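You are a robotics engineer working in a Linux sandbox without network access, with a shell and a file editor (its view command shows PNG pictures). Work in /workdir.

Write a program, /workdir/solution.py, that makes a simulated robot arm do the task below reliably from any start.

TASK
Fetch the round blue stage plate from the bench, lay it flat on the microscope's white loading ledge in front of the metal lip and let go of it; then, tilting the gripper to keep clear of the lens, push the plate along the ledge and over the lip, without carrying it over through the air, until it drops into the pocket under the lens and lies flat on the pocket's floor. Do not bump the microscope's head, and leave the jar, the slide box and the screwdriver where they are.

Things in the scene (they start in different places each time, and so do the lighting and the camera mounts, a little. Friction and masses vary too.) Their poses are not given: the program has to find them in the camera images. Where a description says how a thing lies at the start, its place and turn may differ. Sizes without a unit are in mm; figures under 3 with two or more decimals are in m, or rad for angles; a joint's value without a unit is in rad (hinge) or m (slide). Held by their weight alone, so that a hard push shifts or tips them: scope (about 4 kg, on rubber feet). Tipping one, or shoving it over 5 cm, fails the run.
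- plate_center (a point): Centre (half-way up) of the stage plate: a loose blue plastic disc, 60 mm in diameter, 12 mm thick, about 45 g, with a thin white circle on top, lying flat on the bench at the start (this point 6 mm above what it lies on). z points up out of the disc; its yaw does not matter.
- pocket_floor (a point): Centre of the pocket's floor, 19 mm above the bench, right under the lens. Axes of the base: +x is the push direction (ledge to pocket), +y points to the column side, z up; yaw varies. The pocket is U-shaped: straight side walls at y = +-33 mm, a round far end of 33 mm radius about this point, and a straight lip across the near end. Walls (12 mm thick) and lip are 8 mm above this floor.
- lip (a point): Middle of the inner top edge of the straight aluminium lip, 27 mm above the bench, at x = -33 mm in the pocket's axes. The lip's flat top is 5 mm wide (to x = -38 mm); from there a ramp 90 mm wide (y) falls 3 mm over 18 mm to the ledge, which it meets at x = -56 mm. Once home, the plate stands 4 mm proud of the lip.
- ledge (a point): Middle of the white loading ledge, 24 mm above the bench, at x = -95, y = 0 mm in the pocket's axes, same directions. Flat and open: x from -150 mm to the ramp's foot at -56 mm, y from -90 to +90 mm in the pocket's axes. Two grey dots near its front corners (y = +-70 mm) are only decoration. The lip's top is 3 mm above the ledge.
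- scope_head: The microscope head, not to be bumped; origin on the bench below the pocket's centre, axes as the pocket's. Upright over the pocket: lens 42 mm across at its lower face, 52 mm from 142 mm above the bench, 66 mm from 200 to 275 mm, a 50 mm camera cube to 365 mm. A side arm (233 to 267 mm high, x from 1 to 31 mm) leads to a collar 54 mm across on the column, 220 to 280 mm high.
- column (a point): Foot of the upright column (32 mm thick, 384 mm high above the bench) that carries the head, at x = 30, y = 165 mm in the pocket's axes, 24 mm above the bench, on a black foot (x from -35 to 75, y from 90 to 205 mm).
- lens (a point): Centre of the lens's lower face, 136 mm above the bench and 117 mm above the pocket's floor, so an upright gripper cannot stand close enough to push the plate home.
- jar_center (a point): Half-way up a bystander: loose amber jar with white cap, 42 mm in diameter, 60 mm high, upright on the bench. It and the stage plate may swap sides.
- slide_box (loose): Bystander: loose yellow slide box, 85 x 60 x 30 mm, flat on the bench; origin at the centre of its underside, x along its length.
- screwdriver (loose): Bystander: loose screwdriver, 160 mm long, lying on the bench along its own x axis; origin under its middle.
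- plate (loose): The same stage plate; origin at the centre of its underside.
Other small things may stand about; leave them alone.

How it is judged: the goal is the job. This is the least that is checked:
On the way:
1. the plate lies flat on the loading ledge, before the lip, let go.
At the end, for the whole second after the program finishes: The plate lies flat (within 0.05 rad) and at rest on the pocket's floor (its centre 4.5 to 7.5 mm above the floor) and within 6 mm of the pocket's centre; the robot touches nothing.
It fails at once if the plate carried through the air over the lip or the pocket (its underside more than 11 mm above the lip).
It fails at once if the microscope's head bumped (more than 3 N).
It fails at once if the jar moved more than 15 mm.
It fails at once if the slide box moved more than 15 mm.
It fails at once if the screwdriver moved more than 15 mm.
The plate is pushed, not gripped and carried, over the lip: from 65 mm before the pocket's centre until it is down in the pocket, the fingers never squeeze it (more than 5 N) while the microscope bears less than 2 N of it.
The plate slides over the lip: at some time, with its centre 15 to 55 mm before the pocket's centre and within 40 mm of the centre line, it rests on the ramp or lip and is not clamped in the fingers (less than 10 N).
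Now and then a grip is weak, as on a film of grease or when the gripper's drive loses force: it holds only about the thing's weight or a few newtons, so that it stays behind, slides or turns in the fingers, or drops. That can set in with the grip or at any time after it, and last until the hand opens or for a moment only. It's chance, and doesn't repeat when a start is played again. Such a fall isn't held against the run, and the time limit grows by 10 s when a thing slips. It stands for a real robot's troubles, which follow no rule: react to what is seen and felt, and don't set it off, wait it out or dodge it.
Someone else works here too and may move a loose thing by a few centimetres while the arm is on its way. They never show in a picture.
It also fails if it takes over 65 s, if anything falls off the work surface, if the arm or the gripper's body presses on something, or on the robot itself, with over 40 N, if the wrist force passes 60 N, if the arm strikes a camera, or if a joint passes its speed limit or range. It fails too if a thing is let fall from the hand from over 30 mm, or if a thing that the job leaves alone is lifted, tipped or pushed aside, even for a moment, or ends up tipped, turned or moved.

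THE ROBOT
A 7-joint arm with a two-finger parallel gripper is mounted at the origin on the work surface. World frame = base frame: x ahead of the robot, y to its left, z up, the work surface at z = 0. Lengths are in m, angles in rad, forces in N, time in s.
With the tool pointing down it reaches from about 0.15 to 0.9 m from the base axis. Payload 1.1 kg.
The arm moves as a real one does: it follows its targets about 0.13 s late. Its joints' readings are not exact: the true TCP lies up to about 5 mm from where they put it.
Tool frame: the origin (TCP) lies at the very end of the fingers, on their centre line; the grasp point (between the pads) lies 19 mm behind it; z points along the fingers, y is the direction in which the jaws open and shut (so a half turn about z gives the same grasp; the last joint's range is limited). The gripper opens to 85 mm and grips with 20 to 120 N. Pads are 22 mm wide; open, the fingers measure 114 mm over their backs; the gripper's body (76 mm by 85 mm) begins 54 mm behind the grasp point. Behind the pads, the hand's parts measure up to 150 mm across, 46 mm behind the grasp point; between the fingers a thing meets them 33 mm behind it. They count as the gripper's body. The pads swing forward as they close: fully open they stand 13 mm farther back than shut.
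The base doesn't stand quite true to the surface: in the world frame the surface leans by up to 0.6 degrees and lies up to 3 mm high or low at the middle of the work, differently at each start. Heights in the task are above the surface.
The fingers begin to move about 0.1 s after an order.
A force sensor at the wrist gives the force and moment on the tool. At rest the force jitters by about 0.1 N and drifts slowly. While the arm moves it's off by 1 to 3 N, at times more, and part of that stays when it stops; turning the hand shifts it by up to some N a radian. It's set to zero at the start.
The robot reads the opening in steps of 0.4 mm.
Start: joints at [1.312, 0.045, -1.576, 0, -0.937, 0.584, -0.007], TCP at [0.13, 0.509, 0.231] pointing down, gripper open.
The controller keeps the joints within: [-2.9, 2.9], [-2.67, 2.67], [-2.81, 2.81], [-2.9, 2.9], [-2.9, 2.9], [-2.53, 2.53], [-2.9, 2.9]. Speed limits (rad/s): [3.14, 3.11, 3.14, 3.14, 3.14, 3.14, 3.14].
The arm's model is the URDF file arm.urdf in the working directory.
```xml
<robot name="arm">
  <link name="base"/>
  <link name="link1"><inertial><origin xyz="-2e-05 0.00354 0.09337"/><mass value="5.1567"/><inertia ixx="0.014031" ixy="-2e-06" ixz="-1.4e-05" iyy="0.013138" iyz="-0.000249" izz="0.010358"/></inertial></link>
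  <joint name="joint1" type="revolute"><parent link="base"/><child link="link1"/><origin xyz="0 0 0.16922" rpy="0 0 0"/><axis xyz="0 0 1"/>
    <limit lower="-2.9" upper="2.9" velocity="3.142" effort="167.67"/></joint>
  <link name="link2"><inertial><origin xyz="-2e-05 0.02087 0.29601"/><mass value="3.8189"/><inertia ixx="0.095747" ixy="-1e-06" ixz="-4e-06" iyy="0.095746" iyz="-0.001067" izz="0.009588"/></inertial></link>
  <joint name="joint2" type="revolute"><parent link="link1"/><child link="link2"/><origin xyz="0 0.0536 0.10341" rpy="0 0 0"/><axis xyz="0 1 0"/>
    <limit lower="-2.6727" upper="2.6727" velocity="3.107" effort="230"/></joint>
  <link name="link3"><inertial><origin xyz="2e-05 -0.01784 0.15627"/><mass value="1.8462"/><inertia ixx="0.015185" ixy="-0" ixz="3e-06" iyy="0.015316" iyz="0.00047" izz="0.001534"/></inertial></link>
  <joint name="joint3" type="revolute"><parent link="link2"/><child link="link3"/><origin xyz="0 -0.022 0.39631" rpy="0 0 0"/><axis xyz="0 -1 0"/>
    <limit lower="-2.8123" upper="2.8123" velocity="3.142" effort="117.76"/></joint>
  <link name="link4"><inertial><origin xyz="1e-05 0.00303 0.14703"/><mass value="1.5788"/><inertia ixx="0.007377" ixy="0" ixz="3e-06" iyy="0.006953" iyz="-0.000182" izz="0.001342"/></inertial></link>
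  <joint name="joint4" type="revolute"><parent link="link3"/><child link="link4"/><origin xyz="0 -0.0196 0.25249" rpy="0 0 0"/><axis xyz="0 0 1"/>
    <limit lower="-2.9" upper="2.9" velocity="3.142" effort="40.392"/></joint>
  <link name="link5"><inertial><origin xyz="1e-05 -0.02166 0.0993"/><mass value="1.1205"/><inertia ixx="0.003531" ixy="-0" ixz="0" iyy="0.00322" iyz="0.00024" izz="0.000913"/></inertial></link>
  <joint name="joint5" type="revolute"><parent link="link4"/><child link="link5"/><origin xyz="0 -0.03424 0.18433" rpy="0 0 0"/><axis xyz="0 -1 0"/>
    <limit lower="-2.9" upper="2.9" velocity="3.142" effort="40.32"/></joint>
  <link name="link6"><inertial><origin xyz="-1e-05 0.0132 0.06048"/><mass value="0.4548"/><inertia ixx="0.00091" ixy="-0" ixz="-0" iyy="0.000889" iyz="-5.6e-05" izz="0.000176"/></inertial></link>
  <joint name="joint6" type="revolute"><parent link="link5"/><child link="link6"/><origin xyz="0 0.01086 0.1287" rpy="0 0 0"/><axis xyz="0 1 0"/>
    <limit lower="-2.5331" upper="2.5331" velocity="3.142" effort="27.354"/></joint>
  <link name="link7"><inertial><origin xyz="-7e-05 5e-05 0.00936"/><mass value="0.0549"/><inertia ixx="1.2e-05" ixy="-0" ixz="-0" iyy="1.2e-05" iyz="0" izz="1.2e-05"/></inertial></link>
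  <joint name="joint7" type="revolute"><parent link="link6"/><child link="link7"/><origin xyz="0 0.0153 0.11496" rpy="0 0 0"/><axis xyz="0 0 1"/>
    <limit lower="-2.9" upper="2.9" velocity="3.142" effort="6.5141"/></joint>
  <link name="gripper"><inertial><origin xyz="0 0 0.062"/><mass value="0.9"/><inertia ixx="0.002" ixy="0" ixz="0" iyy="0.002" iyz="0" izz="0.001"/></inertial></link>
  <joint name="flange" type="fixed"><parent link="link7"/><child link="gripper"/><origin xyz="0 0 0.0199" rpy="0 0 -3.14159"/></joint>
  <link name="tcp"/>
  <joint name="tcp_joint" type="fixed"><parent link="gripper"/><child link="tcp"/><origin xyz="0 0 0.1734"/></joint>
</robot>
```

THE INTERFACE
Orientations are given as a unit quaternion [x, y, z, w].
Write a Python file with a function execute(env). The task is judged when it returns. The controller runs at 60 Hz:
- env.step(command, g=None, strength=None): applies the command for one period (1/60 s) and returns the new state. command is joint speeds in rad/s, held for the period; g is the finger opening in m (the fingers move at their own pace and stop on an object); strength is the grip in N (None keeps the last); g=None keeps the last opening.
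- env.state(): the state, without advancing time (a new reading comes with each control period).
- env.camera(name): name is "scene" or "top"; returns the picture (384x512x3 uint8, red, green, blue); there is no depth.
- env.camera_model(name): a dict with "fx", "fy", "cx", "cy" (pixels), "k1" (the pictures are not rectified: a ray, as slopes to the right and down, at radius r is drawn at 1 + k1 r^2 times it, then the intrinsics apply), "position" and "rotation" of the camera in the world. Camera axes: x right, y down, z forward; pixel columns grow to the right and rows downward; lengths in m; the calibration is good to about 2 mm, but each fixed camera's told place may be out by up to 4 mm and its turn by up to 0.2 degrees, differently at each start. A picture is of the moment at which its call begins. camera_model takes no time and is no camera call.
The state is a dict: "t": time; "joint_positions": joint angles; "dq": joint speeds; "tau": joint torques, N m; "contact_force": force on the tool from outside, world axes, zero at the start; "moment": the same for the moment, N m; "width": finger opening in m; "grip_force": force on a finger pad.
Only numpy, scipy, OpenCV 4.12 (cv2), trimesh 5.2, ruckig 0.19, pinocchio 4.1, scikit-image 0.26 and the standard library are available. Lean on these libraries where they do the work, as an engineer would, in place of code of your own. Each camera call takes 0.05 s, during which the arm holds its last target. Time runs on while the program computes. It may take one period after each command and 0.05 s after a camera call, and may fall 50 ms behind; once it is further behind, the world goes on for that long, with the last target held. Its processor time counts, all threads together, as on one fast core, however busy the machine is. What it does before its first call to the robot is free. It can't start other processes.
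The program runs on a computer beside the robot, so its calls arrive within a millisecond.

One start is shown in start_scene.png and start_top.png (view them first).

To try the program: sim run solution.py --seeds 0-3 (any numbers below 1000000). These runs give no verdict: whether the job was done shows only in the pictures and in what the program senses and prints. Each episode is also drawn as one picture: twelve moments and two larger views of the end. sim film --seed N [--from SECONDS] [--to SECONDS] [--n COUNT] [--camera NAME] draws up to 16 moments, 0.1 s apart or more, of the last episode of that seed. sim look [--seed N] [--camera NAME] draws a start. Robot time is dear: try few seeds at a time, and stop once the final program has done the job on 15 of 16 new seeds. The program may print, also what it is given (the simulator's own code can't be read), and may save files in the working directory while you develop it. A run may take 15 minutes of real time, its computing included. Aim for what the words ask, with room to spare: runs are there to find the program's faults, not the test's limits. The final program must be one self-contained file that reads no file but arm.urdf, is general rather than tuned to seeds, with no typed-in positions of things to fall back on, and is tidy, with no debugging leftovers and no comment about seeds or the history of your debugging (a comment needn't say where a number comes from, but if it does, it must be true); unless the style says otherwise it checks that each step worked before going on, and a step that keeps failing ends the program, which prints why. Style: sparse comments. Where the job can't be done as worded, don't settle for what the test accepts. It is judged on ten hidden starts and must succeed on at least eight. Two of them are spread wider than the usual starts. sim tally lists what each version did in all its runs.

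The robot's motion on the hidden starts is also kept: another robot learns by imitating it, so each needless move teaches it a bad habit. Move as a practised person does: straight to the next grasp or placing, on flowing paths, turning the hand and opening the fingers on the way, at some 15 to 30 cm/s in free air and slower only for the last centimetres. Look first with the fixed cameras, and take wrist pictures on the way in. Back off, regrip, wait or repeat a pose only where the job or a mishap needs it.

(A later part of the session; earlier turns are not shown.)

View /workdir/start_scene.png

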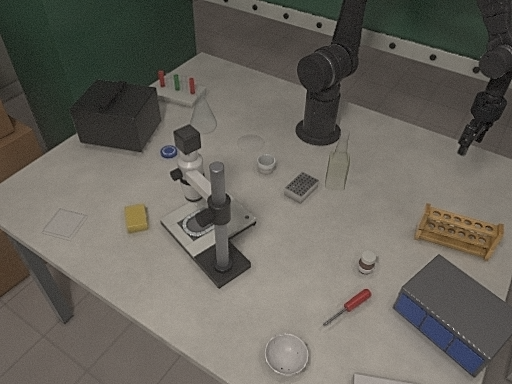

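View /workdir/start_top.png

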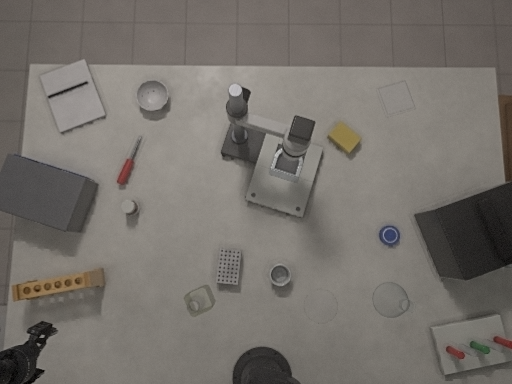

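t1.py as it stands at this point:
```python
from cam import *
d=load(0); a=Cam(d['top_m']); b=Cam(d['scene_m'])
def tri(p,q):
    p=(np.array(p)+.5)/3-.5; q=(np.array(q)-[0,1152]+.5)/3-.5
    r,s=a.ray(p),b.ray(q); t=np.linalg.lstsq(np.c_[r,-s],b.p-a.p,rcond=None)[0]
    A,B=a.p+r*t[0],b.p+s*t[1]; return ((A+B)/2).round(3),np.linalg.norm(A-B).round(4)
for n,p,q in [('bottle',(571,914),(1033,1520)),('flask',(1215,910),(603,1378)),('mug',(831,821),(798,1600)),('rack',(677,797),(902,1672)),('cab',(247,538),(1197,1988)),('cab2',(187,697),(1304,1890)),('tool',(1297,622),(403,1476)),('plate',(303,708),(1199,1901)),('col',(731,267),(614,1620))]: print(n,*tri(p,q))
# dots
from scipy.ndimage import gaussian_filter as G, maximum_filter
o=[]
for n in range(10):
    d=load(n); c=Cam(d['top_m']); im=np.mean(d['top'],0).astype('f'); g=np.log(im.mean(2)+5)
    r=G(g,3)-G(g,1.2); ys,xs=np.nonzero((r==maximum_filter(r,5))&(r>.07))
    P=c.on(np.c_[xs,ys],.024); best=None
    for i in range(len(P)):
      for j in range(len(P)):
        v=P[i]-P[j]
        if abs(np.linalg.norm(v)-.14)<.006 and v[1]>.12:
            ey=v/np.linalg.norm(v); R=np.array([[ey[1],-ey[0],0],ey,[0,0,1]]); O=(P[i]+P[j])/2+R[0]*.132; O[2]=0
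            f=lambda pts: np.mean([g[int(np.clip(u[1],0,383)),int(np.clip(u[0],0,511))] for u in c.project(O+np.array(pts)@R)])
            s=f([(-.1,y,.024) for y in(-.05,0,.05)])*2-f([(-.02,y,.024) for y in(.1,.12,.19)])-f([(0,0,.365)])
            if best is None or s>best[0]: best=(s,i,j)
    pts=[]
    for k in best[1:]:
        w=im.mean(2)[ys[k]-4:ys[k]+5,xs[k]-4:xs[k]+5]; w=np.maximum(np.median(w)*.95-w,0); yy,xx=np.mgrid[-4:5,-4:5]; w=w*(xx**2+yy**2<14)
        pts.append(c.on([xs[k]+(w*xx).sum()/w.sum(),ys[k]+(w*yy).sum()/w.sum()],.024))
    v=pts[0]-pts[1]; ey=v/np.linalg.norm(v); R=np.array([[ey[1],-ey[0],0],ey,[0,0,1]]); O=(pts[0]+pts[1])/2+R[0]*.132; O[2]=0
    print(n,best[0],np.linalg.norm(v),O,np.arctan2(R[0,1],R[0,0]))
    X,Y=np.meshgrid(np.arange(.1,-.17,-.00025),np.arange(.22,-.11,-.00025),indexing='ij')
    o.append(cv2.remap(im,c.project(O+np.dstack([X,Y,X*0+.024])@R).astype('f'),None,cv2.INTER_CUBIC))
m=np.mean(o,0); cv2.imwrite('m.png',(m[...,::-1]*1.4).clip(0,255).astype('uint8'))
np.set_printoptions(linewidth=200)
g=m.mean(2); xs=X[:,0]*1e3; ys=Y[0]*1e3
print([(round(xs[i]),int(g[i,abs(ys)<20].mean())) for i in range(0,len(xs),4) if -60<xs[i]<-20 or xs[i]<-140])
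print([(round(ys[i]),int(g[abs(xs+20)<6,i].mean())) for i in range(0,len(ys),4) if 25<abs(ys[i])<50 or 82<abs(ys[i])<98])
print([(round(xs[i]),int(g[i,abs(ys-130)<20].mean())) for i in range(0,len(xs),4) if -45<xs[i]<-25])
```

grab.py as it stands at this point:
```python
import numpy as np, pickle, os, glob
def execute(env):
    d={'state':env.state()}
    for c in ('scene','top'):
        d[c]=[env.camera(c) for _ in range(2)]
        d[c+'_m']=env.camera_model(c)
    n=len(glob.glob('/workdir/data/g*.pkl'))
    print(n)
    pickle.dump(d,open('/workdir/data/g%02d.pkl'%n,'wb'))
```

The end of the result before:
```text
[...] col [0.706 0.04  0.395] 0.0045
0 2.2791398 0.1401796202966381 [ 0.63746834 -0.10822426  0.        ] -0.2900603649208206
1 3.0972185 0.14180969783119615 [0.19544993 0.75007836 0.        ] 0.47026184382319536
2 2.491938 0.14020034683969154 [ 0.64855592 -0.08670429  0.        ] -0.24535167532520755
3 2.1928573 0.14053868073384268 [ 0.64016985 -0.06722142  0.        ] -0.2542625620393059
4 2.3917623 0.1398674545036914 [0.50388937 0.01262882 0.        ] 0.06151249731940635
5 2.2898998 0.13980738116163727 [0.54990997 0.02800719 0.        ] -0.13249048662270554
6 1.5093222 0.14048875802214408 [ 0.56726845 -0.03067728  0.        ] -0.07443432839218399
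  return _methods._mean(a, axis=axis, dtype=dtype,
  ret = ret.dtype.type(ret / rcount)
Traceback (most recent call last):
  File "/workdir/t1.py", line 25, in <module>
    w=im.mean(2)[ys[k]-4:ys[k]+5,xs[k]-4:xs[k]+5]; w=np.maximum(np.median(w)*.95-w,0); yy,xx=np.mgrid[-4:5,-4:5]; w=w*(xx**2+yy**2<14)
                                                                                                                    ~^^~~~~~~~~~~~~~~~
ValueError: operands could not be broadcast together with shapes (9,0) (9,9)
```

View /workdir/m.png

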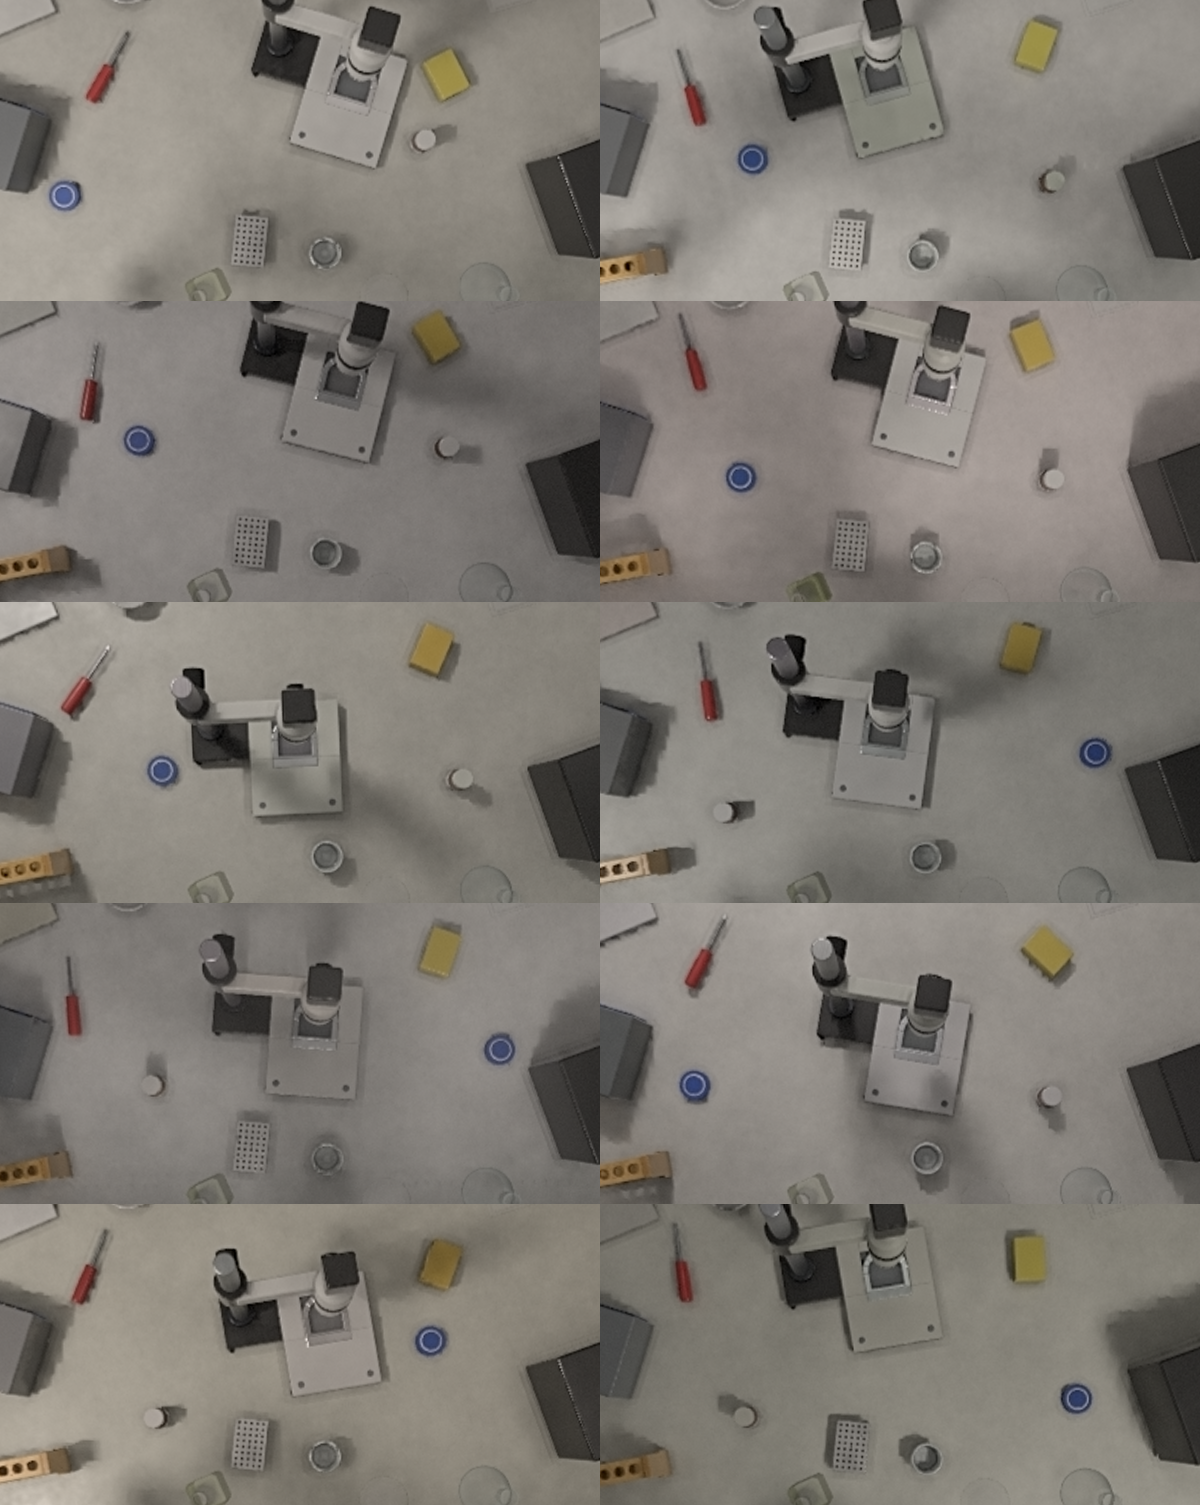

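```bash
cd /workdir; python - <<'E'
s=open('t1.py').read()
s=s.replace("s=f([(-.1,y,.024) for y in(-.05,0,.05)])*2-f([(-.02,y,.024) for y in(.1,.12,.19)])-f([(0,0,.365)])",
"w=min(f([(x,y,.024)]) for x in (-.13,-.08) for y in(-.05,0,.05)); s=w-max(f([(-.025,y,.024)]) for y in(.1,.12,.19))+min(w-f([(0,0,.365)]),.7)+min(w-f([(-.02,0,.02)]),.3)")
open('t1.py','w').write(s)
E
python t1.py | tail -13
```

View /workdir/m.png

```text
0 2.1449816 0.1401796202966381 [ 0.63746834 -0.10822426  0.        ] -0.2900603649208206
1 2.1049418 0.13955924665588748 [0.65698398 0.03818427 0.        ] 0.2712550497946575
2 2.2204309 0.14020034683969154 [ 0.64855592 -0.08670429  0.        ] -0.24535167532520755
3 2.1759233 0.14053868073384268 [ 0.64016985 -0.06722142  0.        ] -0.2542625620393059
4 1.5031743 0.13949121472508516 [0.52927873 0.01177471 0.        ] 0.04556210512436891
5 2.1469064 0.13980738116163727 [0.54990997 0.02800719 0.        ] -0.13249048662270554
6 1.6811438 0.14048875802214408 [ 0.56726845 -0.03067728  0.        ] -0.07443432839218399
7 1.5772119 0.14005401539841267 [ 0.54119189 -0.0400966   0.        ] -0.16266417524048857
8 1.9891033 0.14006752644782702 [ 0.58114   -0.0491393  0.       ] 0.16344648528824673
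9 2.0488374 0.13979587254406098 [0.67063854 0.03078641 0.        ] 0.17001300089583138
[(-20, 78), (-21, 78), (-22, 77), (-23, 77), (-24, 77), (-25, 76), (-26, 75), (-27, 74), (-28, 72), (-29, 68), (-30, 64), (-31, 62), (-32, 63), (-33, 69), (-34, 79), (-35, 91), (-36, 104), (-37, 115), (-38, 122), (-39, 124), (-40, 124), (-41, 123), (-42, 124), (-43, 125), (-44, 127), (-45, 128), (-46, 127), (-47, 126), (-48, 126), (-49, 126), (-50, 126), (-51, 126), (-52, 125), (-53, 125), (-54, 124), (-55, 124), (-56, 124), (-57, 124), (-58, 126), (-59, 128), (-140, 132), (-141, 132), (-142, 133), (-143, 133), (-144, 133), (-145, 133), (-146, 134), (-147, 134), (-148, 135), (-149, 134), (-150, 132), (-151, 126), (-152, 118), (-153, 107), (-154, 97), (-155, 92), (-156, 92), (-157, 95), (-158, 100), (-159, 105), (-160, 107), (-161, 109), (-162, 110), (-163, 111), (-164, 112), (-165, 113), (-166, 114), (-167, 116), (-168, 117), (-169, 118)]
[(98, 35), (97, 32), (96, 31), (95, 31), (94, 36), (93, 46), (92, 63), (91, 84), (90, 108), (89, 127), (88, 140), (87, 144), (86, 143), (85, 140), (84, 138), (83, 136), (50, 132), (49, 129), (48, 125), (47, 120), (46, 114), (45, 110), (44, 110), (43, 112), (42, 115), (41, 117), (40, 119), (39, 120), (38, 120), (37, 119), (36, 116), (35, 106), (34, 90), (33, 72), (32, 57), (31, 50), (30, 51), (29, 56), (28, 61), (27, 65), (26, 68), (-25, 74), (-26, 73), (-27, 70), (-28, 67), (-29, 64), (-30, 65), (-31, 68), (-32, 77), (-33, 91), (-34, 107), (-35, 121), (-36, 129), (-37, 131), (-38, 129), (-39, 126), (-40, 124), (-41, 123), (-42, 120), (-43, 115), (-44, 110), (-45, 109), (-46, 113), (-47, 120), (-48, 127), (-49, 132), (-82, 139), (-83, 140), (-84, 141), (-85, 141), (-86, 141), (-87, 138), (-88, 130), (-89, 117), (-90, 103), (-91, 90), (-92, 83), (-93, 83), (-94, 85), (-95, 89), (-96, 91), (-97, 94)]
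[(-25, 38), (-26, 38), (-27, 38), (-28, 38), (-29, 38), (-30, 37), (-31, 37), (-32, 36), (-33, 36), (-34, 37), (-35, 40), (-36, 44), (-37, 49), (-38, 56), (-39, 64), (-40, 72), (-41, 79), (-42, 86), (-43, 92), (-44, 97)]
```

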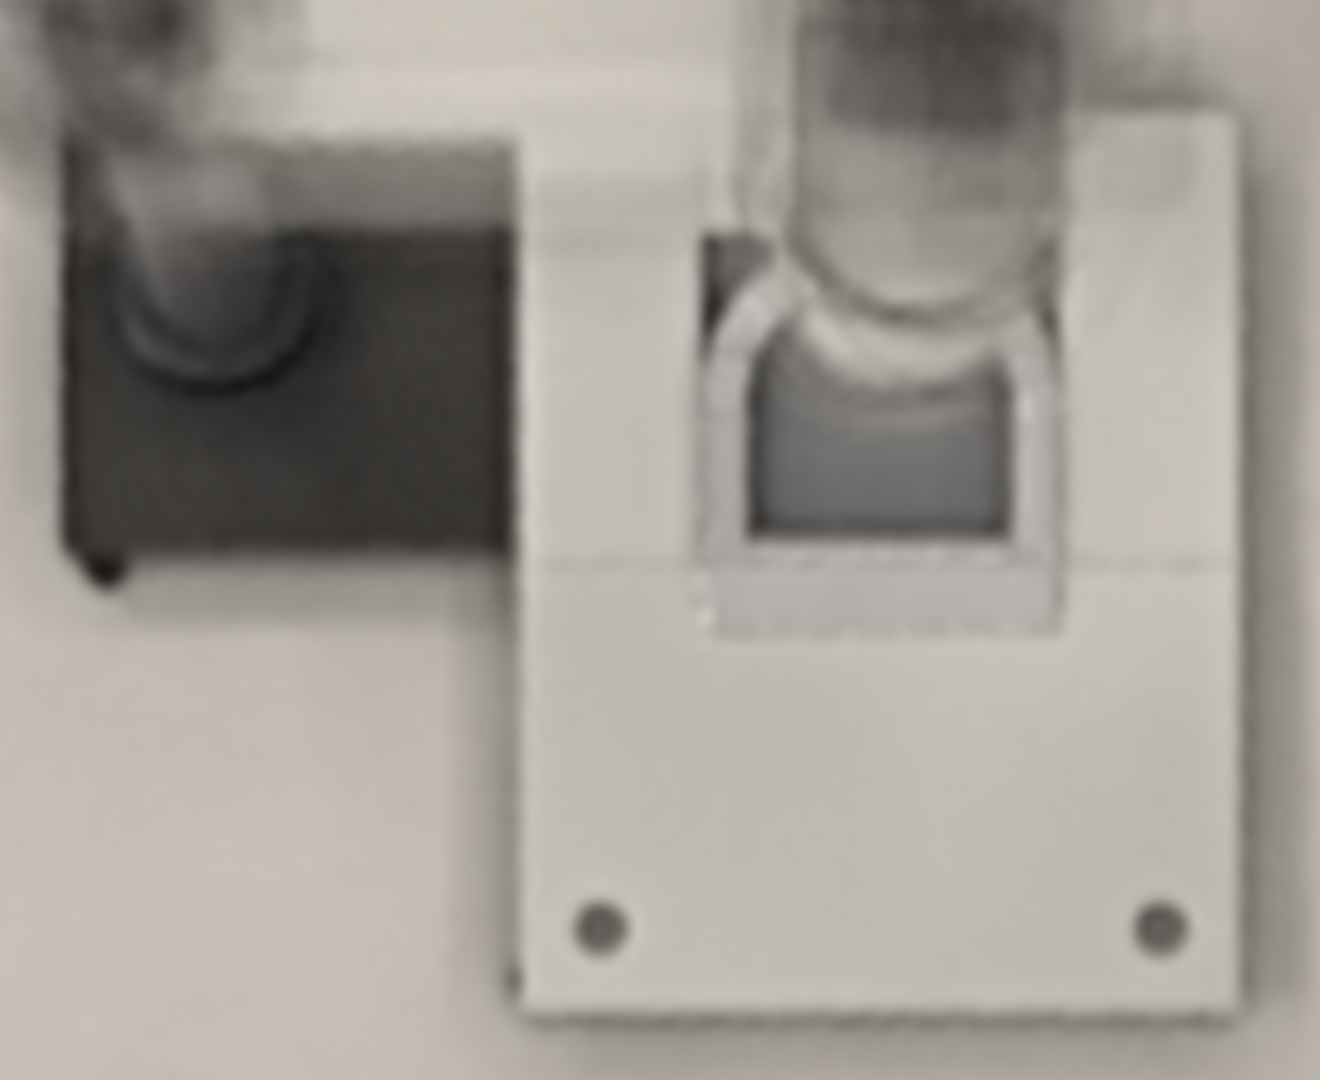

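```bash
cd /workdir; cat > solution.py <<'E'
"""Fetch the stage plate, lay it on the microscope's ledge and push it into the pocket."""
from collections import deque

import cv2
import numpy as np
import pinocchio as pin
from scipy.interpolate import BSpline
from scipy.ndimage import gaussian_filter, map_coordinates, maximum_filter
from scipy.optimize import least_squares
from scipy.spatial.transform import Rotation
from skimage.measure import find_contours

DT = 1 / 60
UP = np.array([0.0, 0.0, 1.0])

PLATE_R, PLATE_H = 0.030, 0.012
FLOOR_Z, LEDGE_Z, LIP_Z = 0.019, 0.024, 0.027
POCKET_R = 0.033
RAMP_X = (-0.056, -0.038)
DOTS = np.array([[-0.130, 0.070, LEDGE_Z], [-0.130, -0.070, LEDGE_Z]])
COLUMN = np.array([0.030, 0.165, 0.0])
PLACE_X = -0.100

OPEN, RELEASE, FORK = 0.085, 0.076, 0.030
PAD_HALF = 0.011
GRIP = 40.0
GRIP_GAP = 0.0015
PUSH_GAP = 0.0018
PUSH_TILT = np.radians([17.0, 27.0])

TRAVEL_Z, CARRY_Z = 0.29, 0.075
FAST, SLOW, PUSH_SPEED, ACCEL = 0.29, 0.02, 0.055, 0.8
TRIES = 4


class Failure(Exception):
    pass


def ease(s):
    s = np.clip(s, 0, 1)
    return s * s * (3 - 2 * s)


def swing(width):
    """How far the fingertips stand back from the TCP at this opening."""
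    link, offset = 0.057, 0.006
    return np.sqrt(link**2 - offset**2) - np.sqrt(link**2 - (width / 2 - offset) ** 2)


# Vision

class Camera:
    def __init__(self, env, name):
        model = env.camera_model(name)
        self.env, self.name, self.k1 = env, name, model["k1"]
        self.focal = np.array([model["fx"], model["fy"]])
        self.centre = np.array([model["cx"], model["cy"]])
        self.position = np.array(model["position"], float)
        self.rotation = Rotation.from_quat(model["rotation"]).as_matrix()

    def picture(self):
        return self.env.camera(self.name).astype(np.float32)

    def project(self, points):
        v = (points - self.position) @ self.rotation
        u = v[..., :2] / v[..., 2:]
        return u * (1 + self.k1 * (u * u).sum(-1, keepdims=True)) * self.focal + self.centre

    def unproject(self, pixels, z):
        u = drawn = (pixels - self.centre) / self.focal
        for _ in range(3):
            u = drawn / (1 + self.k1 * (u * u).sum(-1, keepdims=True))
        ray = np.concatenate([u, np.ones_like(u[..., :1])], -1) @ self.rotation.T
        return self.position + ray * (z - self.position[2]) / ray[..., 2:]

    def sample(self, channel, points):
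        uv = self.project(points)
        return map_coordinates(channel, [uv[..., 1], uv[..., 0]], order=1, mode="nearest")


class Frame:
    """The pocket's axes, with the origin on the bench."""

    def __init__(self, x, y, yaw):
        self.origin, self.yaw = np.array([x, y, 0.0]), yaw
        self.axes = Rotation.from_euler("z", yaw).as_matrix().T

    def world(self, points):
        return self.origin + np.asarray(points) @ self.axes

    def local(self, points):
        return (points - self.origin) @ self.axes.T


def find_dots(camera, grey):
    log = np.log(grey + 5)
    blob = gaussian_filter(log, 3) - gaussian_filter(log, 1.2)
    peaks = (blob == maximum_filter(blob, 5)) & (blob > 0.05)
    dv, du = np.mgrid[-4:5, -4:5]
    dots = []
    for v, u in np.argwhere(peaks[4:-4, 4:-4]) + 4:
        patch = grey[v - 4:v + 5, u - 4:u + 5]
        weight = np.maximum(0.95 * np.median(patch) - patch, 0) * (du**2 + dv**2 < 14)
        if weight.sum() > 0:
            dots.append([u + np.average(du, weights=weight), v + np.average(dv, weights=weight)])
    return camera.unproject(np.reshape(dots, (-1, 2)), LEDGE_Z)


def find_scope(camera, image):
    """Pick the pair of dots that has the rest of the microscope around it, then fit to its edges."""
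    grey = image.mean(2)
    log = np.log(grey + 5)
    dots = find_dots(camera, grey)
    ledge = [(x, y, LEDGE_Z) for x in (-0.135, -0.105, -0.075) for y in (-0.05, 0, 0.05)]
    foot = [(-0.025, y, LEDGE_Z) for y in (0.10, 0.125, 0.15)]
    pocket = [(-0.024, y, FLOOR_Z) for y in (-0.02, 0, 0.02)]
    cube = [(0, 0, 0.365)]
    best, pair = 0.9, None
    spacing = np.linalg.norm(dots[:, None] - dots, axis=2)
    for i, j in np.argwhere(abs(spacing - 0.14) < 0.004):
        across = dots[i] - dots[j]
        yaw = np.arctan2(-across[0], across[1])
        middle = (dots[i] + dots[j])[:2] / 2
        frame = Frame(*(middle - DOTS[0, 0] * np.array([np.cos(yaw), np.sin(yaw)])), yaw)
        white, *darks = (camera.sample(log, frame.world(p)) for p in (ledge, foot, pocket, cube))
        contrast = np.median(white) - [np.median(d) for d in darks]
        score = np.minimum(contrast, [0.9, 0.4, 0.6]).sum() - 2 * np.ptp(white)
        if score > best:
            best, pair, scope = score, dots[[i, j]], frame
    if pair is None:
        raise Failure("the microscope is not to be seen")

    # Each edge: a point on it and its normal from dark to light.
    edges = [((x, s * POCKET_R, LIP_Z), (0, s, 0)) for x in np.linspace(-0.027, -0.005, 8) for s in (1, -1)]
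    edges += [((-POCKET_R, y, LIP_Z), (-1, 0, 0)) for y in np.linspace(-0.025, 0.025, 8)]
    edges += [((x, 0.090, LEDGE_Z), (0, -1, 0)) for x in np.linspace(-0.028, 0.015, 8)]
    points, normals = np.array(edges).transpose(1, 0, 2)
    steps = np.linspace(-0.007, 0.007, 57)
    profiles = camera.sample(grey, scope.world(points[:, None] + steps[:, None] * normals[:, None]))
    slope = gaussian_filter(profiles, (0, 5), order=(0, 1), mode="nearest")
    seen = scope.world(points + steps[slope.argmax(1), None] * normals)

    def residual(pose):
        frame = Frame(*pose)
        on_edges = ((frame.local(seen) - points) * normals).sum(1)
        return 1e3 * np.r_[on_edges, 3 * (frame.local(pair) - DOTS)[:, :2].ravel()]

    return Frame(*least_squares(residual, [*scope.origin[:2], scope.yaw], loss="soft_l1").x)


def fit_disc(camera, outline, z):
    """Fit the plate's silhouette to an outline that may be cut short; gives the centre and the share seen."""
    points = camera.unproject(outline, z)[:, :2]
    middle = points.mean(0)
    half = (middle - camera.position[:2]) / (camera.position[2] - z) * PLATE_H / 2

    def offsets(centre):
        d = points - centre[..., None, :]
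        return d - np.clip(d @ half / (half @ half), -1, 1)[..., None] * half

    def gaps(centre):
        return np.linalg.norm(offsets(centre), axis=-1) - PLATE_R

    grid = middle + np.mgrid[-12:13, -12:13].reshape(2, -1).T * 0.002
    gap = gaps(grid) / 0.002
    centre = grid[np.clip(gap, -1, 3).__pow__(2).sum(1).argmin()]
    for band in (0.003, 0.002, 0.002):
        gap, normal = gaps(centre), offsets(centre)
        normal /= np.linalg.norm(normal, axis=1, keepdims=True)
        weight = np.maximum(1 - (gap / band) ** 2, 0)
        centre = centre + np.linalg.lstsq(normal * weight[:, None], gap * weight, rcond=0.05)[0]
    gap = gaps(centre)
    if np.mean(gap > 0.004) > 0.1:
        return None, 0.0
    sectors = np.floor(np.arctan2(*normal[abs(gap) < 0.0018].T) * 12 / np.pi)
    return np.r_[centre, z], len(set(sectors)) / 24


def find_plate(camera, image, z, near=None, reach=0.12):
    """Centre of the plate, taken to be at height z, and the share of its rim that is seen."""
    blue = cv2.GaussianBlur(image[..., 2] - image[..., :2].mean(2), (0, 0), 0.6)
    blue -= np.median(blue[::8, ::8])
    mask = cv2.morphologyEx((blue > 16).astype(np.uint8), cv2.MORPH_CLOSE, np.ones((3, 3), np.uint8))
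    count, labels, stats, middles = cv2.connectedComponentsWithStats(mask)
    best = None, 0.3
    for k in range(1, count):
        u, v, w, h, area = stats[k]
        if area < 30 or max(w, h) > 40:
            continue
        if near is not None and np.linalg.norm(camera.unproject(middles[k], z) - near) > reach:
            continue
        u, v = max(u - 3, 0), max(v - 3, 0)
        window = np.s_[v:v + h + 6, u:u + w + 6]
        level = 0.5 * np.percentile(blue[window][labels[window] == k], 65)
        contours = find_contours(blue[window], level)
        if not contours:
            continue
        centre, share = fit_disc(camera, np.vstack(contours)[:, ::-1] + [u, v], z)
        if share > best[1]:
            best = centre, share
    return best if best[0] is not None else (None, 0.0)


class Eyes:
    def __init__(self, env):
        self.top, self.side = Camera(env, "top"), Camera(env, "scene")
        self.overview = self.top.picture()
        self.scope = find_scope(self.top, self.overview)
        self.start, _ = find_plate(self.top, self.overview, PLATE_H / 2)
        other, _ = find_plate(self.side, self.side.picture(), PLATE_H / 2, self.start, 0.05)
        self.side_shift = np.zeros(3)
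        if self.start is None:
            self.start = other
        elif other is not None:
            self.side_shift = self.start - other
        if self.start is None:
            raise Failure("the plate is not to be seen")

    def plate(self, z, near, reach=0.12, side_first=False):
        """The second camera is asked only if the first sees too little of the plate."""
        views = [(self.top, 0.0), (self.side, self.side_shift)]
        best, best_share = None, 0.0
        for camera, shift in views[::-1] if side_first else views:
            centre, share = find_plate(camera, camera.picture(), z, near, reach)
            if share > best_share:
                best, best_share = centre + shift, share
            if best_share > 0.4:
                break
        return best

    def grasp_yaw(self, plate, preferred):
        """The turn of the hand that keeps it clear of whatever stands around the plate."""
        cells = np.mgrid[-40:41, -40:41].transpose(1, 2, 0) * 0.003
        points = np.dstack([cells + plate[:2], np.zeros(cells.shape[:2])])
        colour = np.log(np.dstack([self.top.sample(self.overview[..., c], points) for c in range(3)]) + 5)
        colour -= np.percentile(colour, 60, axis=(0, 1))
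        grey = colour.mean(2)
        edge = np.hypot(*np.gradient(gaussian_filter(grey, 0.7)))
        solid = np.maximum.reduce([ease((-grey - 0.15) / 0.5), ease((np.ptp(colour, axis=2) - 0.15) / 0.3),
                                   ease((edge - 0.02) / 0.06)])
        solid[np.linalg.norm(points[..., :2] - self.start[:2], axis=2) < PLATE_R + 0.015] = 0
        cells, solid = cells[solid > 0.05], solid[solid > 0.05]
        turns = np.radians(np.arange(-100, 101, 5))
        costs = []
        for turn in turns:
            c, s = np.cos(preferred + turn), np.sin(preferred + turn)
            outside = np.maximum(abs(cells @ [[c, -s], [s, c]]) - [0.022, 0.075], 0)
            overlap = np.maximum(1 - np.linalg.norm(outside, axis=1) / 0.028, 0)
            costs.append(solid @ overlap**2 + 1.0 * abs(turn))
        return preferred + turns[np.argmin(costs)]


# Motion. A pose is [x, y, z, yaw, tilt]; the jaws open across the yaw and the fingers tilt along it.

def curve(*points):
    points = np.array(points, float)
    degree = min(len(points) - 1, 2)
    knots = np.r_[[0] * degree, np.linspace(0, 1, len(points) - degree + 1), [1] * degree]
    return BSpline(knots, points, degree)(np.linspace(0, 1, 400))


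def progress(points):
    length = np.r_[0, np.cumsum(np.linalg.norm(np.diff(points, axis=0), axis=1))]
    return length / max(length[-1], 1e-9)


def timed(path, limit, speed=0.0):
    """Sample a path once a period, within speed and acceleration limits, ending at rest."""
    steps = np.diff(path[:, :5], axis=0) * [1, 1, 1, 0.1, 0.2]
    ds = np.maximum(np.linalg.norm(steps, axis=1), 1e-9)
    bend = np.linalg.norm(np.diff(steps / ds[:, None], axis=0), axis=1) / ds[1:]
    v = np.minimum(limit, np.sqrt(ACCEL / np.r_[1e-6, bend + 1e-6, 1e-6]))
    v[0], v[-1] = speed, 0.0
    s = 2 * ACCEL * np.r_[0, np.cumsum(ds)]
    v2 = np.minimum.accumulate(v**2 - s) + s
    v = np.sqrt(np.maximum(np.minimum.accumulate((v2 + s)[::-1])[::-1] - s, 0))
    t = np.r_[0, np.cumsum(2 * ds / np.maximum(v[1:] + v[:-1], 1e-6))]
    ticks = np.arange(DT, t[-1] + DT, DT)
    return np.column_stack([np.interp(ticks, t, column) for column in path.T])


def skirt(points, scope):
    """Bow a path away from the microscope's head and column as far as the hand needs."""
    posts = scope.world(np.linspace(np.zeros(3), COLUMN, 4))[:, :2]
    bow = np.sin(np.pi * progress(points[:, :2]))[:, None] * -scope.axes[0]

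    def distances(path):
        return np.linalg.norm(path[:, None, :2] - posts, axis=2)

    needed = np.minimum(0.125, distances(points[[0, -1]]).min(0) - 0.002)
    for depth in np.arange(0, 0.2, 0.005):
        if (distances(points + depth * bow) >= needed).all():
            return points + depth * bow
    raise Failure("there is no way past the microscope")


class Arm:
    SMOOTH = 6

    def __init__(self, env, model):
        self.env, self.model, self.data = env, model, model.createData()
        self.tcp = model.getFrameId("tcp")
        self.state = env.state()
        self.q = np.array(self.state["joint_positions"])
        self.posture = self.q.copy()
        tool = self.forward(self.q)
        self.forces = deque([np.array(self.state["contact_force"])], 30)
        self.restart([*tool.translation, np.arctan2(tool.rotation[1, 0], tool.rotation[0, 0]), 0.0])

    def restart(self, pose):
        self.recent = deque([np.array(pose)] * self.SMOOTH, self.SMOOTH)

    @property
    def pose(self):
        return self.recent[-1].copy()

    @property
    def velocity(self):
        return (self.recent[-1] - self.recent[-2])[:3] / DT

    @property
    def position(self):
        return self.forward(np.array(self.state["joint_positions"])).translation.copy()

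    def forward(self, q):
        pin.framesForwardKinematics(self.model, self.data, q)
        return self.data.oMf[self.tcp]

    def step(self, pose=None, width=None):
        self.recent.append(self.pose if pose is None else np.array(pose))
        goal = np.mean(self.recent, axis=0)
        turn = Rotation.from_euler("ZYX", [goal[3], -goal[4], np.pi]).as_matrix()
        q = self.q.copy()
        for _ in range(2):
            tool = self.forward(q)
            error = np.r_[goal[:3] - tool.translation, pin.log3(turn @ tool.rotation.T)]
            jacobian = pin.computeFrameJacobian(self.model, self.data, q, self.tcp, pin.LOCAL_WORLD_ALIGNED)
            # The spare joint freedom goes to keeping the wrist's bend.
            bend = np.array([0, 0, 0, 0, 1.0, 1.0, 0])
            q += np.linalg.solve(np.vstack([jacobian, bend]), np.r_[error, bend @ (self.posture - q)])
        speeds = (q - self.q) / DT
        speeds /= max(1, abs(speeds).max() / 2.5)
        self.q += speeds * DT
        self.state = self.env.step(speeds, width, GRIP)
        self.forces.append(np.array(self.state["contact_force"]))

    def wait(self, seconds, width=None):
        for _ in range(round(seconds / DT)):
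            self.step(width=width)

    def follow(self, path, limit, until=None, speed=0.0):
        """Run along a path (a sixth column is the opening); True if `until` cut it short."""
        for row in timed(path, limit, speed):
            self.step(row[:5], row[5] if len(row) > 5 else None)
            if until and until():
                return True
        return False

    def bump(self):
        """The force of the last moment over that of the time just before."""
        forces = np.array(self.forces)
        return forces[-2:].mean(0) - np.median(forces[:20], axis=0)

    def halt(self):
        self.restart([*self.pose[:2], self.position[2], *self.pose[3:]])


def landing_speeds(path, z):
    """Fast in free air, slow from height z on the way down."""
    limit = np.clip(SLOW + 5 * (path[:, 2] - z), SLOW, FAST)
    limit[:path[:, 2].argmax()] = FAST
    return limit


# The job

class Job:
    def __init__(self, env, model):
        self.eyes = Eyes(env)
        self.arm = Arm(env, model)
        self.scope = self.eyes.scope

    def run(self):
        plate = self.eyes.start
        for _ in range(TRIES):
            if self.pick(plate) and self.place():
                break
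            plate = self.search()
        else:
            raise Failure("the plate could not be brought to the ledge")
        self.push()

    def search(self):
        raise Failure("todo")

    def reach_path(self, plate, yaw, floor):
        arm = self.arm
        start = arm.pose[:3]
        above = np.r_[plate[:2], 0.0]
        distance = np.linalg.norm(plate[:2] - start[:2])
        points = [start]
        if np.linalg.norm(arm.velocity) > 0.02:
            points += [start + 0.06 * arm.velocity, above + UP * (floor + 0.05)]
        elif distance > 0.5:
            points += [np.r_[start[:2] + (plate[:2] - start[:2]) * s, TRAVEL_Z] for s in (0.25, 0.7)]
            points += [above + UP * 0.22, above + UP * 0.04]
        else:
            points += [above + UP * start[2], above + UP * (floor + 0.05)]
        points = skirt(curve(*points, above + UP * (floor - 0.014)), self.scope)
        turn = ease(progress(points[:, :2]) / 0.95)
        return np.c_[points, arm.pose[3] + (yaw - arm.pose[3]) * turn, arm.pose[4] * (1 - turn)]

    def pick(self, plate):
        arm, eyes = self.arm, self.eyes
        floor = plate[2] - PLATE_H / 2 - swing(OPEN)
        yaw = eyes.grasp_yaw(plate, self.scope.yaw)
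        path = self.reach_path(plate, yaw, floor)
        rows = iter(timed(path, landing_speeds(path, floor + 0.012)))
        looked = False
        while (row := next(rows, None)) is not None:
            arm.step(row, OPEN)
            if not looked and row[2] < floor + 0.075:
                looked = True
                seen = eyes.plate(plate[2], plate, side_first=True)
                print("look", plate, seen)
                if seen is not None and np.linalg.norm(seen - plate) > 0.005:
                    plate = seen
                    path = self.reach_path(plate, eyes.grasp_yaw(plate, yaw), floor)
                    rows = iter(timed(path, landing_speeds(path, floor + 0.012), np.linalg.norm(arm.velocity)))
            if looked and arm.bump()[2] > 4:
                break
        else:
            raise Failure("no bench was felt beside the plate")
        arm.halt()
        touch = arm.pose
        print("touch", arm.state["t"], touch, floor, yaw - self.scope.yaw)
        rise = swing(OPEN) - swing(2 * PLATE_R) + GRIP_GAP
        for k in range(50):
            arm.step(touch + np.r_[UP, 0, 0] * rise * ease((k + 1) / 9), 0.045)
            if arm.state["grip_force"] > 0.6 * GRIP:
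                break
        print("grip", arm.state["t"], arm.state["width"], arm.state["grip_force"])
        return self.holding()

    def holding(self):
        return abs(self.arm.state["width"] - 2 * PLATE_R) < 0.005

    def place(self):
        arm, scope = self.arm, self.scope
        start, yaw = arm.pose[:3], arm.pose[3]
        level = start[2] + LEDGE_Z
        spot = scope.world([PLACE_X, 0, 0])
        high = start[2] + CARRY_Z
        points = curve(start, np.r_[start[:2], high], np.r_[(start + spot)[:2] / 2, high], spot + UP * high,
                       spot + UP * (level + 0.012), spot + UP * (level - 0.014))
        points = skirt(points, scope)
        path = np.c_[points, yaw + (scope.yaw - yaw) * ease(progress(points[:, :2]) / 0.85), np.zeros(len(points))]
        touched = arm.follow(path, landing_speeds(path, level + 0.008),
                             lambda: not self.holding() or (arm.pose[2] < level + 0.015 and arm.bump()[2] > 4))
        if not self.holding():
            return False
        if not touched:
            raise Failure("no ledge was felt under the plate")
        arm.halt()
        print("placed", arm.state["t"], arm.pose, arm.pose[2] - level)
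        self.ledge = arm.pose[2] + swing(2 * PLATE_R) - GRIP_GAP
        arm.wait(0.25, RELEASE)
        return True

    def push_pose(self, x, y, shift):
        """The pose at which the two fingertips touch the back of a plate centred at x, y."""
        tilt = np.interp(x, [PLACE_X, -0.020], PUSH_TILT)
        front = x - np.sqrt(PLATE_R**2 - (FORK / 2) ** 2)
        heel = self.ledge + PUSH_GAP + (LIP_Z - LEDGE_Z - 0.001) * ease((x + 0.055) / 0.045)
        back = swing(FORK)
        tcp = np.c_[front - PAD_HALF * np.cos(tilt) + back * np.sin(tilt), y,
                    heel + PAD_HALF * np.sin(tilt) - back * np.cos(tilt)]
        return np.c_[self.scope.world(tcp + shift), np.full(len(x), self.scope.yaw), tilt]

    def push(self):
        arm, scope, eyes = self.arm, self.scope, self.eyes
        shift = np.zeros(3)
        x0 = PLACE_X - 0.014
        behind = self.push_pose(np.array([x0]), [0], shift)[0]
        path = curve(arm.pose, behind)
        arm.follow(np.c_[path, np.interp(progress(path), [0.55, 1], [RELEASE, FORK])], 0.15)
        arm.wait(0.1, FORK)
        plate = scope.local(eyes.plate(LEDGE_Z + PLATE_H / 2, scope.world([PLACE_X, 0, 0])))
        print("on ledge", arm.state["t"], plate, arm.state["width"])
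        shift[1] = -plate[1]
        x = np.linspace(x0, 0.003, 300)
        y = plate[1] * (1 - ease((x - plate[0]) / 0.035))
        path = self.push_pose(x, y, shift)
        for k, row in enumerate(timed(path, PUSH_SPEED)):
            arm.step(row)
            if k % 12 == 11:
                eyes.top.picture(); eyes.side.picture()
        arm.wait(0.2)
        away = arm.pose + np.r_[-0.05 * scope.axes[0] + 0.04 * UP, 0, 0]
        arm.follow(curve(arm.pose, away), 0.2)
        arm.wait(0.15)
        print("end", scope.local(eyes.plate(FLOOR_Z + PLATE_H / 2, scope.origin)))
        eyes.side.picture()


MODEL = pin.buildModelFromUrdf("arm.urdf")


def execute(env):
    try:
        Job(env, MODEL).run()
    except Failure as failure:
        print("Stopped:", failure)
E
cat > wrap.py <<'E'


_execute = execute
def execute(env):
    import pickle, glob
    log={'s':[],'pics':[],'models':{c:env.camera_model(c) for c in ('top','scene')}}
    class W:
        def __getattr__(s,n): return getattr(env,n)
        def step(s,c,g=None,strength=None):
            st=env.step(c,g,strength); log['s'].append((st,np.array(c),g)); return st
        def camera(s,n):
            st=env.state(); im=env.camera(n); log['pics'].append((n,st,im)); return im
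    np.set_printoptions(precision=4,suppress=True)
    try: _execute(W())
    finally:
        for c in ('top','scene'): W().camera(c)
        n=len(glob.glob('/workdir/data/r*.pkl')); print('log',n)
        pickle.dump(log,open('/workdir/data/r%03d.pkl'%n,'wb'))
E
cat > t2.py <<'E'
import time,pickle,numpy as np,cv2
from solution import *
np.set_printoptions(precision=4,suppress=True)
class E:
    def __init__(s,d): s.d=d
    def camera_model(s,n): return s.d[n+'_m']
    def camera(s,n): return s.d[n][0]
o=[]
for n in range(10):
    d=pickle.load(open('data/g%02d.pkl'%n,'rb')); t=time.time(); e=Eyes(E(d)); t1=time.time()-t
    t=time.time(); a=find_plate(e.top,d['top'][1].astype('f'),.006,e.start); t2=time.time()-t
    b=find_plate(e.side,d['scene'][1].astype('f'),.006)
    s2=find_scope(e.top,d['top'][1].astype('f'))
    t=time.time(); y=e.grasp_yaw(e.start,e.scope.yaw); t3=time.time()-t
    print(n,e.scope.origin,round(e.scope.yaw,4),e.scope.local(s2.origin)[:2],e.start,a[1],b[1],e.side_shift,round(y-e.scope.yaw,2),'%.3f %.3f %.3f'%(t1,t2,t3))
    X,Y=np.meshgrid(np.arange(.15,-.15,-.001),np.arange(.15,-.15,-.001),indexing='ij')
    im=cv2.remap(d['top'][0],e.top.project(np.dstack([X,Y,X*0])+[*e.start[:2],0]).astype('f'),None,cv2.INTER_CUBIC)[...,::-1].copy()
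    c,s=np.cos(y),np.sin(y)
    P=np.array([[22,75],[22,-75],[-22,-75],[-22,75]])@[[c,s],[-s,c]]
    cv2.polylines(im,[(150-P[:,::-1]).astype('int32')],True,(0,0,255)); o.append(im)
cv2.imwrite('m.png',np.vstack([np.hstack(o[:5]),np.hstack(o[5:])]))
E
python t2.py
```

View /workdir/m.png

```text
0 [ 0.6355 -0.1074  0.    ] -0.2889 [ 0. -0.] [0.4101 0.4786 0.006 ] 1.0 0.6666666666666666 [0.0218 0.0038 0.    ] 1.05 0.192 0.007 0.005
1 [0.6545 0.0379 0.    ] 0.274 [-0.  0.] [0.484  0.2995 0.006 ] 1.0 0.9583333333333334 [-0.0047  0.0059  0.    ] 0.0 0.207 0.007 0.004
2 [ 0.6465 -0.0854  0.    ] -0.2404 [ 0. -0.] [0.5242 0.3269 0.006 ] 1.0 0.8333333333333334 [ 0.0057 -0.0028  0.    ] 0.52 0.220 0.006 0.004
3 [ 0.638  -0.0668  0.    ] -0.2551 [-0.      0.0001] [0.4493 0.3234 0.006 ] 1.0 0.9166666666666666 [ 0.0051 -0.0011  0.    ] 0.0 0.166 0.008 0.003
4 [0.1257 0.8001 0.    ] 2.2014 [-0.8726  0.1405] [0.4652 0.28   0.006 ] 1.0 0.7083333333333334 [-0.0012 -0.0026  0.    ] -0.61 0.179 0.006 0.005
5 [0.5474 0.0288 0.    ] -0.1288 [-0.  0.] [ 0.501  -0.3949  0.006 ] 1.0 0.7083333333333334 [-0.0071  0.001   0.    ] 0.61 0.196 0.007 0.004
6 [ 0.565  -0.0304  0.    ] -0.0737 [-0.  0.] [ 0.5088 -0.405   0.006 ] 1.0 0.5833333333333334 [-0.0005  0.0009  0.    ] 1.05 0.162 0.006 0.005
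7 [ 0.5392 -0.0397  0.    ] -0.1618 [ 0. -0.] [0.4379 0.4176 0.006 ] 1.0 1.0 [ 0.0048 -0.0012  0.    ] 0.79 0.163 0.007 0.004
8 [ 0.5784 -0.0486  0.    ] 0.1703 [ 0. -0.] [ 0.5293 -0.2643  0.006 ] 1.0 0.5416666666666666 [ 0.0032 -0.0062  0.    ] -0.96 0.207 0.007 0.005
9 [0.6632 0.0157 0.    ] -0.1768 [0.0003 0.0004] [ 0.4119 -0.3584  0.006 ] 1.0 0.375 [-0.0062 -0.0016  0.    ] -0.26 0.185 0.006 0.004
```

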